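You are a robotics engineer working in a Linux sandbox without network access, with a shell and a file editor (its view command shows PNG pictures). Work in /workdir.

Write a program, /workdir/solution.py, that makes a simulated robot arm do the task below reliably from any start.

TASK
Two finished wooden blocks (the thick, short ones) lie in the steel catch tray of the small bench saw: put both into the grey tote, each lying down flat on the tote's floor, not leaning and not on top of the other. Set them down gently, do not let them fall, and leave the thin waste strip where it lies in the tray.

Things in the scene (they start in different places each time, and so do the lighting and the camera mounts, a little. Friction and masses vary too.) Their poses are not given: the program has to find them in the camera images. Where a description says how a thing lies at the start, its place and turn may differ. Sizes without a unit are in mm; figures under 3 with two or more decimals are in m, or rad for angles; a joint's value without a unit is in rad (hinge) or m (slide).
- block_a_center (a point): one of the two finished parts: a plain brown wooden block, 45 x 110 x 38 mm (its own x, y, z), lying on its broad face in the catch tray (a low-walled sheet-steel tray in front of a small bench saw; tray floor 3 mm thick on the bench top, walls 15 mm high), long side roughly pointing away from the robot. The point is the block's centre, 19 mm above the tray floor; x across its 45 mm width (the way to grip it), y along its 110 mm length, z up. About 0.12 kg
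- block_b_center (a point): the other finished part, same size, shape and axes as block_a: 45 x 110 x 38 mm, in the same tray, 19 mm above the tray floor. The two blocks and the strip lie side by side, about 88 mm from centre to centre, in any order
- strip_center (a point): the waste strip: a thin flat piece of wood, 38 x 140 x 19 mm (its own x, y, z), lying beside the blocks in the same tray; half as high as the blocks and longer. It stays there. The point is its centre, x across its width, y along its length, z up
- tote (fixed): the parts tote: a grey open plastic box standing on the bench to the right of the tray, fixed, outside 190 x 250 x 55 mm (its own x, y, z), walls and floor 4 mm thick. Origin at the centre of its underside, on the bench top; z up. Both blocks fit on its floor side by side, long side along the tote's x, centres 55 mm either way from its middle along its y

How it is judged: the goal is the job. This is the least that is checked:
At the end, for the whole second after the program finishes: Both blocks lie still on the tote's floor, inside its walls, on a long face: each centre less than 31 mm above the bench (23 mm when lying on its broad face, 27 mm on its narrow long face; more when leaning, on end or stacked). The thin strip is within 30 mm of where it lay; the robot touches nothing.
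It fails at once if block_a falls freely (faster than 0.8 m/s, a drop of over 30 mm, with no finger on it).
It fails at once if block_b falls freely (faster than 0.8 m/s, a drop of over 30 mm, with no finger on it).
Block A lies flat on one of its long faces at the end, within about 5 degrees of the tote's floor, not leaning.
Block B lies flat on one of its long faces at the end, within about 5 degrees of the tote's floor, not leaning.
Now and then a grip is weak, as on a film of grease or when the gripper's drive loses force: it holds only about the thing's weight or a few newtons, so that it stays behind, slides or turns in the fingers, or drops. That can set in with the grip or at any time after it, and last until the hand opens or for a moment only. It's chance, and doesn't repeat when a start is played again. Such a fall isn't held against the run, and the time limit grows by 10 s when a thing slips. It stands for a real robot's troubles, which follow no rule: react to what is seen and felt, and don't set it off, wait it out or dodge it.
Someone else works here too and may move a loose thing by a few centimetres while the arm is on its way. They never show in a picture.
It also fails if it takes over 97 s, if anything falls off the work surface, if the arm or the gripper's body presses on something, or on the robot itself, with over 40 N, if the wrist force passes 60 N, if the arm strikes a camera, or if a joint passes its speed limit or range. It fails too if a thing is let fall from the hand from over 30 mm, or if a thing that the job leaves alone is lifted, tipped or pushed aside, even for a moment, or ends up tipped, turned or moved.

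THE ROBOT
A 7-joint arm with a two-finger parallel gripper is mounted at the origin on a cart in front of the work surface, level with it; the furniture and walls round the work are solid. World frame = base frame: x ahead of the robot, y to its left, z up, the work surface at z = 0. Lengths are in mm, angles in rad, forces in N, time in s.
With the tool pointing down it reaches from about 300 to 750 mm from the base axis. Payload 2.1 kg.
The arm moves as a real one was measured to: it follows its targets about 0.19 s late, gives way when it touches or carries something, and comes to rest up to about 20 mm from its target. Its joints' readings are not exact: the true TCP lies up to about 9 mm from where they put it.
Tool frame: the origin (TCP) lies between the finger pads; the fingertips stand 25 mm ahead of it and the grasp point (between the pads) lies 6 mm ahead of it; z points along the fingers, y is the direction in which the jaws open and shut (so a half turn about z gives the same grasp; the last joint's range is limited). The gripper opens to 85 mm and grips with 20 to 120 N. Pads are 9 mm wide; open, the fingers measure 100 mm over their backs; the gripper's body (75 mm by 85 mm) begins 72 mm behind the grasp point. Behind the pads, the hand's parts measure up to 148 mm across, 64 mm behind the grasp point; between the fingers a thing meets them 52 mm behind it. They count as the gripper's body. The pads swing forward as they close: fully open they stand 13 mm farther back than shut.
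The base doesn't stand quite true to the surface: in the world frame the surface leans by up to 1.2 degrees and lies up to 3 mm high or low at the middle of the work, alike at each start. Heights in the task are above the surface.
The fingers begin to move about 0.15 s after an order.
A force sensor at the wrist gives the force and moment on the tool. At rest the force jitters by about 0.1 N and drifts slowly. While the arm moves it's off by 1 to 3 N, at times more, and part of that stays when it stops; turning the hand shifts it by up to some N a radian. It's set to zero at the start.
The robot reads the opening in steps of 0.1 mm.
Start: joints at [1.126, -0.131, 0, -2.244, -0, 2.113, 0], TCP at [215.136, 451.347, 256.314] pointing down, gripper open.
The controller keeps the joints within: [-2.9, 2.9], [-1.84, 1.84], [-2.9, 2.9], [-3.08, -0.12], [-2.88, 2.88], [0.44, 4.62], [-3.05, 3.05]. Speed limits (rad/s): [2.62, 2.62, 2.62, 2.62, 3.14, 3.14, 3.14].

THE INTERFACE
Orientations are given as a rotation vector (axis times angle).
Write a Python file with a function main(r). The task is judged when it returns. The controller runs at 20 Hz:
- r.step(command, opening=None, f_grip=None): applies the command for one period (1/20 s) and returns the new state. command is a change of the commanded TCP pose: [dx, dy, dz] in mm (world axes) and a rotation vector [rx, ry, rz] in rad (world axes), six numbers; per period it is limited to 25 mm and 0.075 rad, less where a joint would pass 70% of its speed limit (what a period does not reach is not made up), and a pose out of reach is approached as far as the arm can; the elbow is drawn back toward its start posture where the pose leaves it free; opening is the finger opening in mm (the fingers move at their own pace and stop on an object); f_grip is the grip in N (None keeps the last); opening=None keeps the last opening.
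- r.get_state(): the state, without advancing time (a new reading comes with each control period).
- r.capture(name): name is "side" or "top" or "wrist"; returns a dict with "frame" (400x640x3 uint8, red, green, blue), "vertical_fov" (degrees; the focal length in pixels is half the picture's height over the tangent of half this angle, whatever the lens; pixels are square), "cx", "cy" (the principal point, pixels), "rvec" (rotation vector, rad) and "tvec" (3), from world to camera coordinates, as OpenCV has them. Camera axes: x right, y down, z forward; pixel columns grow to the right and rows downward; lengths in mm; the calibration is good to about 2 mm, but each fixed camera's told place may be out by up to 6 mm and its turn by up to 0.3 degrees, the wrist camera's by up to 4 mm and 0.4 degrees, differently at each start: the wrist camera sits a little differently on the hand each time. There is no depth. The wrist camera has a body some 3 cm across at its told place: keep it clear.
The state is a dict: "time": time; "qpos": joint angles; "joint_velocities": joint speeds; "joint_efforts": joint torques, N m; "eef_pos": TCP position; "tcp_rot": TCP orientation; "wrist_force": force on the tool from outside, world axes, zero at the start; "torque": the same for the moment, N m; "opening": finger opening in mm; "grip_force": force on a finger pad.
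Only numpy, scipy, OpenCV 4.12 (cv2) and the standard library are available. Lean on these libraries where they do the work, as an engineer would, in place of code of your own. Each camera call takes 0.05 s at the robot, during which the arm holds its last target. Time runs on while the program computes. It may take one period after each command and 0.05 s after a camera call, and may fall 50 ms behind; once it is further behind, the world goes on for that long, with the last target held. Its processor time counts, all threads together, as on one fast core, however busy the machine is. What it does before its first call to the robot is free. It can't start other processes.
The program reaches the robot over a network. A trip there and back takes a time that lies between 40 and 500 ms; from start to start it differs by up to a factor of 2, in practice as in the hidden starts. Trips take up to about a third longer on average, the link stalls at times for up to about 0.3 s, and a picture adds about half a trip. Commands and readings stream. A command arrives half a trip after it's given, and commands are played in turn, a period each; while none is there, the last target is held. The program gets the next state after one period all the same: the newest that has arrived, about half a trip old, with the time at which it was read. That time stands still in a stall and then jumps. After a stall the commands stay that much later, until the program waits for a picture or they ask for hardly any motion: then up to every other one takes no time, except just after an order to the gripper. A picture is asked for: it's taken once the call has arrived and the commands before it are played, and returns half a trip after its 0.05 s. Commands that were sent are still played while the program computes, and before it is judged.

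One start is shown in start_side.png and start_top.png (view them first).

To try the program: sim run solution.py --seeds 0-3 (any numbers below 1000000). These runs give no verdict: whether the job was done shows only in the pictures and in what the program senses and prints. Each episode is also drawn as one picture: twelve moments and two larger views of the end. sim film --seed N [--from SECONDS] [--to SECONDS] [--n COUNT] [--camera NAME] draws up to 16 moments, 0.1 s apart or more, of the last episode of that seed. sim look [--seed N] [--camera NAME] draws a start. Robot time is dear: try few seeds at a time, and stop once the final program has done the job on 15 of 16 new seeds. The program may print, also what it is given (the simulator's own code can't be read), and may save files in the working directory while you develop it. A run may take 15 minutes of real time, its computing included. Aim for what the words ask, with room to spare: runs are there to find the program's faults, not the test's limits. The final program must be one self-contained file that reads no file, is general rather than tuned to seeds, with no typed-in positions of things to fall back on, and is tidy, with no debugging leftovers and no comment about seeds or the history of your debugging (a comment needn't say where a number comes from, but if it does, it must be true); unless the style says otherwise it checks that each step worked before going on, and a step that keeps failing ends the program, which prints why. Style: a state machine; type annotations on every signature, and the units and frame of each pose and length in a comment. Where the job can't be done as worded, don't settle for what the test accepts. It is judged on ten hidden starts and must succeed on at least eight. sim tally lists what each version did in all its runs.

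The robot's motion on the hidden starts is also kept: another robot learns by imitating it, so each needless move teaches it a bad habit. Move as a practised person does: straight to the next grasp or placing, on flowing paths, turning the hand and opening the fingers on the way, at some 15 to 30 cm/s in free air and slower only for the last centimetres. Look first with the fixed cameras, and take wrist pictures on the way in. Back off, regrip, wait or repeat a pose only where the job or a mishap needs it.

```bash
cd /workdir; ls -la; sim --help; nproc; python3 -V
```

View /workdir/start_side.png

View /workdir/start_top.png

```text
total 692
drwxr-xr-x  3 agent agent   4096 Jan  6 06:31 .
drwxr-xr-x 23 root  root    4096 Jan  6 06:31 ..
drwxr-xr-x  2 agent agent   4096 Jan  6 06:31 pics
-rw-r--r--  1 agent agent 315321 Jan  1  1970 start_side.png
-rw-r--r--  1 agent agent 380796 Jan  1  1970 start_top.png
usage: sim [-h] {run,look,film,tally} ...

positional arguments:
  {run,look,film,tally}

options:
  -h, --help            show this help message and exit
4
Python 3.13.15
```

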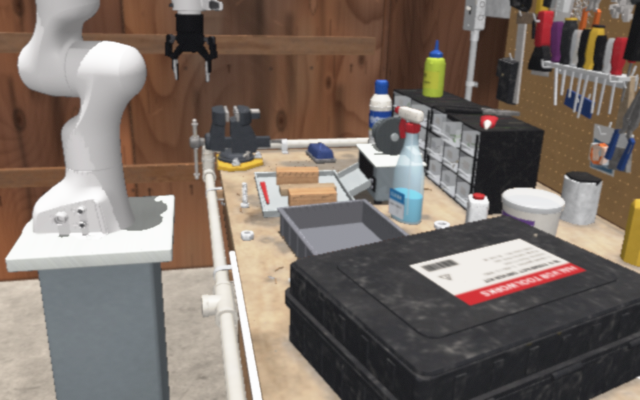

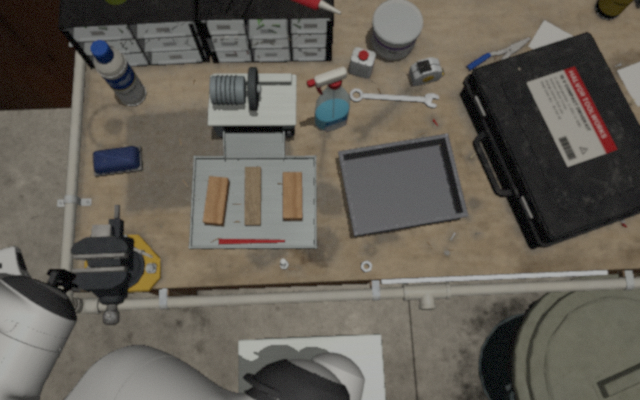

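```bash
cd /workdir; for c in run look film tally; do sim $c --help; done; ls pics; for s in 1 2 3 4 5 6; do sim look --seed $s --camera top; done; ls pics
```

```text
usage: sim run [-h] [--seeds SEEDS] [--film] program

positional arguments:
  program

options:
  -h, --help     show this help message and exit
  --seeds SEEDS
  --film
usage: sim look [-h] [--seed SEED] [--camera CAMERA]

options:
  -h, --help       show this help message and exit
  --seed SEED
  --camera CAMERA
usage: sim film [-h] [--seed SEED] [--from START] [--to STOP] [--n N]
                [--camera CAMERA]

options:
  -h, --help       show this help message and exit
  --seed SEED
  --from START
  --to STOP
  --n N
  --camera CAMERA
usage: sim tally [-h] [program]

positional arguments:
  program

options:
  -h, --help  show this help message and exit
picture: /workdir/pics/look_1.png
picture: /workdir/pics/look_2.png
picture: /workdir/pics/look_3.png
picture: /workdir/pics/look_4.png
picture: /workdir/pics/look_5.png
picture: /workdir/pics/look_6.png
look_1.png
look_2.png
look_3.png
look_4.png
look_5.png
look_6.png
```

```bash
cd /workdir; python3 -c "
import cv2,numpy as np
im=[cv2.imread(f'pics/look_{i}.png') for i in range(1,7)]
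print(im[0].shape)
cv2.imwrite('m.png',np.vstack([np.hstack(im[i:i+2]) for i in (0,2,4)]))"
```

View /workdir/m.png

```text
(400, 640, 3)
```

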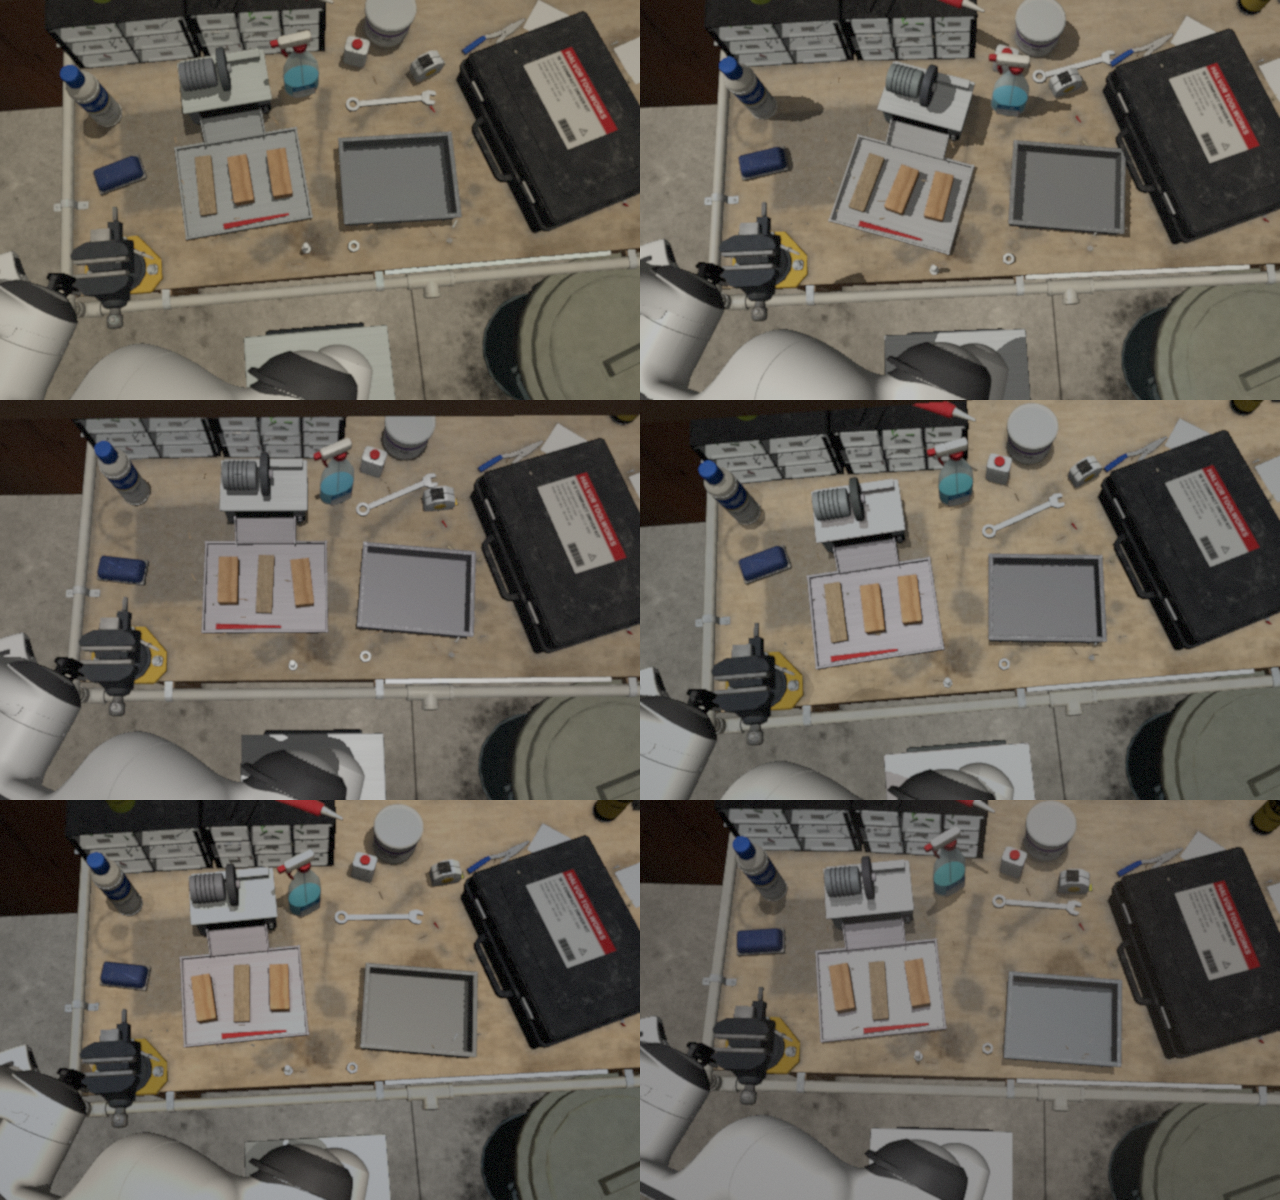

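```bash
cd /workdir; mkdir -p d; cat > probe.py <<'E'
import numpy as np, pickle, time
from scipy.spatial.transform import Rotation as R
def main(r):
    log=[];caps=[]
    def cap(n):
        c=r.capture(n); caps.append((n,c,r.get_state())); print(n,r.get_state()['time'],{k:np.round(v,3) for k,v in c.items() if k!='frame'})
    s=r.get_state(); print(s)
    for n in('top','side','wrist'):cap(n)
    p=np.array(s['eef_pos'],float); Q=R.from_rotvec(s['tcp_rot'])
    def go(g,G,T,w=15):
        nonlocal p,Q
        n=int(T*20);p0=p.copy();rv=(G*Q.inv()).as_rotvec();u0=0
        for i in range(1,n+w+1):
            t=min(1,i/n);u=t*t*(3-2*t)
            d=(np.array(g)-p0)*(u-u0);p=p+d
            s=r.step(list(d)+list(rv*(u-u0)));u0=u
            log.append((p.copy(),s))
        Q=G
        print('goal',g,np.round(s['eef_pos']-p,1),(R.from_rotvec(s['tcp_rot'])*G.inv()).as_rotvec().round(3),np.round(s['wrist_force'],1),np.round(s['qpos'],2))
    G=R.from_rotvec([np.pi,0,0])
    go([460,120,220],G,2.5);cap('wrist');cap('top')
    go([480,100,130],G,1);cap('wrist');cap('top');cap('side')
    go([480,100,80],G,1);cap('wrist')
    go([480,-200,160],G,2);cap('wrist');cap('top');cap('side')
    pickle.dump((log,caps),open('d/probe%d.pkl'%(time.time()%100000),'wb'))
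E
sim run probe.py --seeds 1; ls d pics
```

```text
seed 1: ran (19.42 s)
  peaks (forces smoothed over 0.04 s; joint_speed as a share of its limit): {'wrist_N': 0.71, 'joint_speed': 0.15}
  printed:
    {'time': 0.0, 'qpos': array([ 1.12600316e+00, -1.27439826e-01,  3.20165084e-06, -2.24488488e+00,
            5.05230941e-06,  2.11243874e+00, -7.38972890e-06]), 'joint_velocities': array([-0.00179748, -0.00028759,  0.00226526,  0.00153274,  0.00120637,
            0.00140019,  0.00081498]), 'joint_efforts': array([  0.10087351, -27.29004323,   0.04082155,  23.57355195,
             0.70253729,   2.50853165,   0.10193429]), 'eef_pos': array([214.79983025, 450.65124866, 253.92335408]), 'tcp_rot': array([ 2.6544401 ,  1.67533497, -0.0066478 ]), 'wrist_force': array([0., 0., 0.]), 'torque': array([ 0.00474905, -0.0108656 ,  0.0032147 ]), 'grip_force': 0.0, 'opening': 85.35900000000001}
    top 0.4667 {'vertical_fov': np.float64(38.095), 'cx': np.float64(311.844), 'cy': np.float64(194.149), 'rvec': array([ 2.   , -2.183,  0.25 ]), 'tvec': array([  26.727,  441.554, 1243.177])}
    side 1.2167 {'vertical_fov': np.float64(37.456), 'cx': np.float64(321.23), 'cy': np.float64(192.608), 'rvec': array([ 1.926, -0.208,  0.137]), 'tvec': array([-456.822,   56.339, 1255.692])}
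    wrist 1.9167 {'vertical_fov': np.float64(62.937), 'cx': np.float64(317.144), 'cy': np.float64(205.825), 'rvec': array([-0.675, -2.985, -0.386]), 'tvec': array([  10.251, -514.787,  278.454])}
    goal [460, 120, 220] [-6.4 -3.  -1.6] [-0.004  0.01   0.013] [-0.2 -0.2  0.3] [ 0.53 -0.18 -0.27 -2.39 -0.06  2.21  0.29]
    wrist 5.8583 {'vertical_fov': np.float64(62.937), 'cx': np.float64(317.144), 'cy': np.float64(205.825), 'rvec': array([-2.067, -2.095, -0.256]), 'tvec': array([ -98.517, -463.648,  258.235])}
    top 6.5417 {'vertical_fov': np.float64(38.095), 'cx': np.float64(311.844), 'cy': np.float64(194.149), 'rvec': array([ 2.   , -2.183,  0.25 ]), 'tvec': array([  26.727,  441.554, 1243.177])}
    goal [480, 100, 130] [-3.6 -3.2 -1.4] [-0.022  0.01  -0.008] [-0.8  0.2  0.4] [ 0.38  0.03 -0.18 -2.41 -0.02  2.43  0.23]
    wrist 9.0417 {'vertical_fov': np.float64(62.937), 'cx': np.float64(317.144), 'cy': np.float64(205.825), 'rvec': array([-2.082, -2.072, -0.24 ]), 'tvec': array([ -87.997, -460.715,  167.556])}
    top 9.7 {'vertical_fov': np.float64(38.095), 'cx': np.float64(311.844), 'cy': np.float64(194.149), 'rvec': array([ 2.   , -2.183,  0.25 ]), 'tvec': array([  26.727,  441.554, 1243.177])}
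    side 10.3917 {'vertical_fov': np.float64(37.456), 'cx': np.float64(321.23), 'cy': np.float64(192.608), 'rvec': array([ 1.926, -0.208,  0.137]), 'tvec': array([-456.822,   56.339, 1255.692])}
    goal [480, 100, 80] [-2.7 -2.4  0. ] [-0.02   0.01  -0.007] [-0.4  0.   0.2] [ 0.31  0.14 -0.1  -2.43 -0.01  2.56  0.22]
    wrist 12.9583 {'vertical_fov': np.float64(62.937), 'cx': np.float64(317.144), 'cy': np.float64(205.825), 'rvec': array([-2.083, -2.073, -0.243]), 'tvec': array([ -89.879, -449.391,  120.011])}
    goal [480, -200, 160] [-2.7 -1.  -0.5] [-0.02  -0.012 -0.01 ] [-0.5  0.1 -0.2] [-0.16  0.04 -0.24 -2.32 -0.01  2.38 -0.38]
    wrist 16.5083 {'vertical_fov': np.float64(62.937), 'cx': np.float64(317.144), 'cy': np.float64(205.825), 'rvec': array([-2.071, -2.063, -0.263]), 'tvec': array([ 209.487, -470.329,  179.503])}
    top 17.1417 {'vertical_fov': np.float64(38.095), 'cx': np.float64(311.844), 'cy': np.float64(194.149), 'rvec': array([ 2.   , -2.183,  0.25 ]), 'tvec': array([  26.727,  441.554, 1243.177])}
    side 17.9 {'vertical_fov': np.float64(37.456), 'cx': np.float64(321.23), 'cy': np.float64(192.608), 'rvec': array([ 1.926, -0.208,  0.137]), 'tvec': array([-456.822,   56.339, 1255.692])}
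seed 1 drawn, picture: /workdir/pics/film_1_1.png
1 run
d:
probe17541.pkl

pics:
film_1_1.png
look_1.png
look_2.png
look_3.png
look_4.png
look_5.png
look_6.png
```

```bash
cd /workdir; cat > a.py <<'E'
import pickle,glob,cv2,numpy as np
from scipy.spatial.transform import Rotation as R
log,caps=pickle.load(open(glob.glob('d/probe*')[0],'rb'))
ims=[c['frame'][...,::-1] for n,c,s in caps]
cv2.imwrite('m.png',np.vstack([np.hstack([ims[i] for i in k]) for k in ((2,3),(5,8),(9,6),(7,10))]))
for n,c,s in caps:
    Rc=R.from_rotvec(c['rvec']);C=-Rc.inv().apply(c['tvec'])
    Q=R.from_rotvec(s['tcp_rot'])
    print(n,C.round(1), (Q.inv().apply(C-s['eef_pos']).round(1),(Q.inv()*Rc.inv()).as_rotvec().round(4),Q.inv().apply(Rc.inv().apply([0,0,1])).round(3)) if n=='wrist' else '')
for p,s in log[:70:2]+log[135:190:2]: print(round(s['time'],2),p.round(1),s['eef_pos'].round(1),s['wrist_force'].round(1))
E
python3 a.py
```

View /workdir/m.png

```text
top [ 1.3490e+02 -1.2000e+00  1.3126e+03] 
side [  206.5 -1224.3   497.1] 
wrist [192.7 381.2 400.2] (array([ -72.9,    9.9, -145.9]), array([-0.2064,  0.2052, -1.5611]), array([0.259, 0.001, 0.966]))
wrist [382.3 107.5 365.6] (array([ -73. ,    9.8, -145.9]), array([-0.2043,  0.2064, -1.5614]), array([ 0.259, -0.001,  0.966]))
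top [ 1.3490e+02 -1.2000e+00  1.3126e+03] 
wrist [404.9  90.9 275.4] (array([ -72.9,    9.9, -146. ]), array([-0.2067,  0.2051, -1.5612]), array([0.259, 0.001, 0.966]))
top [ 1.3490e+02 -1.2000e+00  1.3126e+03] 
side [  206.5 -1224.3   497.1] 
wrist [405.8  91.2 226.8] (array([ -72.9,    9.9, -146. ]), array([-0.207 ,  0.2049, -1.5613]), array([0.259, 0.001, 0.966]))
wrist [ 403.2 -206.4  303.5] (array([ -72.9,    9.8, -146. ]), array([-0.2066,  0.2047, -1.5616]), array([0.259, 0.001, 0.966]))
top [ 1.3490e+02 -1.2000e+00  1.3126e+03] 
side [  206.5 -1224.3   497.1] 
1.97 [215.1 450.3 253.9] [214.8 450.7 253.9] [-0.   0.   0.1]
2.01 [217.3 447.2 253.6] [214.8 450.6 253.9] [ 0.1 -0.  -0.1]
2.03 [221.7 441.4 253. ] [214.8 450.6 253.9] [0.1 0.  0.1]
2.13 [227.9 433.  252.1] [214.8 450.7 253.9] [-0.   0.   0.1]
2.38 [235.8 422.4 251. ] [214.8 450.6 253.9] [ 0.  0. -0.]
2.44 [245.2 409.7 249.7] [214.8 450.7 253.9] [-0.1  0.1  0. ]
2.54 [255.9 395.2 248.2] [214.8 450.6 253.9] [ 0.   0.1 -0. ]
2.67 [267.8 379.2 246.6] [215.3 450.2 253.7] [-0.4  0.4  0.6]
2.74 [280.6 362.  244.8] [216.9 448.7 252.9] [-0.8  0.2  1. ]
2.77 [294.1 343.7 243. ] [218.1 447.5 252.4] [-0.8  0.5  0.9]
2.88 [308.2 324.7 241. ] [223.6 442.3 250.1] [-0.6  1.3 -0.2]
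3.08 [322.7 305.1 239. ] [240.7 422.6 245.9] [-0.4  0.1 -0.7]
3.17 [337.4 285.3 237. ] [250.9 409.  244.7] [ 0.  -0.1 -0.2]
3.27 [352.1 265.5 234.9] [262.4 393.7 243.8] [ 0.5  0.9 -0.8]
3.33 [366.6 246.  232.9] [269.7 384.  243.1] [-1.   0.4 -1. ]
3.43 [380.7 227.  231. ] [282.8 366.3 241.8] [ 0.4 -0.   0.9]
3.58 [394.2 208.7 229.1] [302.4 339.4 239.4] [-0.9  0.2 -1.2]
3.66 [407.  191.4 227.3] [314.2 322.9 237.8] [-0.4  0.2 -1.1]
3.76 [418.9 175.4 225.7] [328.7 302.8 235.9] [ 0.8  0.5 -0.5]
3.87 [429.6 161.  224.2] [344.3 280.9 233.8] [-0.8  0.1 -1.1]
3.97 [439.  148.3 222.9] [358.6 260.8 231.9] [-1.1  0.5 -2.6]
4.03 [446.9 137.6 221.8] [366.7 249.2 230.9] [-1.6  0.7 -0.7]
4.12 [453.1 129.3 220.9] [379.7 229.6 229.8] [-0.3 -0.2  0.2]
4.24 [457.5 123.4 220.4] [393.6 207.8 229.4] [-0.2 -0.5 -0.4]
4.34 [459.7 120.4 220. ] [404.2 190.2 228.4] [ 0.3 -0.6  1.1]
4.39 [460. 120. 220.] [409.  181.9 227.4] [-0.4 -0.3  1.9]
4.49 [460. 120. 220.] [418.  166.4 225. ] [-0.6  0.7  0.8]
4.67 [460. 120. 220.] [433.6 143.  221.9] [ 0.1 -1.3 -0.5]
4.76 [460. 120. 220.] [439.8 134.7 221. ] [ 0.1 -0.9  0. ]
4.86 [460. 120. 220.] [445.9 126.8 220.1] [-0.   0.2  0.1]
4.94 [460. 120. 220.] [449.7 122.  219.4] [-0.3 -0.4  0.2]
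5.03 [460. 120. 220.] [452.1 118.8 218.8] [-0.3 -0.5  0.1]
5.12 [460. 120. 220.] [453.6 117.  218.4] [-0.2 -0.2  0.3]
6.66 [460.6 119.4 217.5] [454.2 116.2 218.9] [-0.7  0.1  0.1]
6.76 [462.1 117.9 210.6] [454.2 116.1 218.9] [-0.7  0.2  0.1]
13.01 [480.   99.4  80.1] [477.4  98.   80. ] [-0.6 -0.   0.4]
13.11 [480.   95.2  81.3] [477.4  98.   80. ] [-0.5  0.1  0.4]
13.21 [480.   87.1  83.4] [477.4  98.   80. ] [-0.6  0.   0.5]
13.31 [480.   75.7  86.5] [477.4  98.1  80. ] [-0.5  0.   0.4]
13.4 [480.   61.3  90.3] [477.4  98.   80. ] [-0.5  0.   0.4]
13.5 [480.   44.4  94.8] [477.4  98.   80. ] [-0.6  0.1  0.3]
13.62 [480.   25.5  99.9] [477.4  97.8  80. ] [-0.4  0.   0.3]
13.72 [480.    5.1 105.3] [477.5  97.2  80. ] [-0.5  0.3 -0.1]
13.8 [480.  -16.5 111.1] [477.9  95.6  80. ] [-0.3 -0.1 -0.1]
13.9 [480.  -38.8 117. ] [478.8  91.2  80. ] [-0.3  0.5  0.1]
14.04 [480.  -61.2 123. ] [481.2  79.   80.7] [-0.3  0.2  0.3]
14.12 [480.  -83.5 128.9] [483.2  69.6  82.1] [ 0.   0.7 -0.4]
14.22 [ 480.  -105.1  134.7] [485.7  53.6  85.4] [-0.8 -0.   0.6]
14.32 [ 480.  -125.5  140.1] [487.8  32.9  90.3] [-1.1  0.8  0.6]
14.43 [ 480.  -144.4  145.2] [488.3  11.8  95.7] [-0.3  0.3 -0.1]
14.53 [ 480.  -161.3  149.7] [488.  -10.3 101.7] [-0.8  1.   0.1]
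14.62 [ 480.  -175.7  153.5] [486.7 -32.8 107.8] [0.1 0.9 0.6]
14.69 [ 480.  -187.1  156.6] [485.2 -47.8 111.7] [-0.2 -0.1 -0.1]
14.79 [ 480.  -195.2  158.7] [483.1 -70.1 117.6] [ 0.4 -0.5  0. ]
14.89 [ 480.  -199.4  159.9] [481.9 -92.  123.7] [ 0.2 -0.8  0.7]
14.99 [ 480. -200.  160.] [ 481.3 -113.1  129.8] [-0.7 -0.2  1. ]
15.06 [ 480. -200.  160.] [ 481.  -126.6  133.7] [-0.1  0.6  0.4]
15.16 [ 480. -200.  160.] [ 480.4 -145.4  139.5] [-0.5 -0.4 -0.1]
15.34 [ 480. -200.  160.] [ 479.  -173.9  149.5] [-0.5 -0.9 -0.6]
15.44 [ 480. -200.  160.] [ 478.2 -185.5  154. ] [-0.5 -0.8  0.7]
15.53 [ 480. -200.  160.] [ 477.7 -193.2  157.2] [-0.8  0.1  0.2]
15.63 [ 480. -200.  160.] [ 477.4 -198.6  159.1] [-0.8 -0.5  0. ]
15.73 [ 480. -200.  160.] [ 477.3 -201.   159.5] [-0.5  0.1 -0.2]
```

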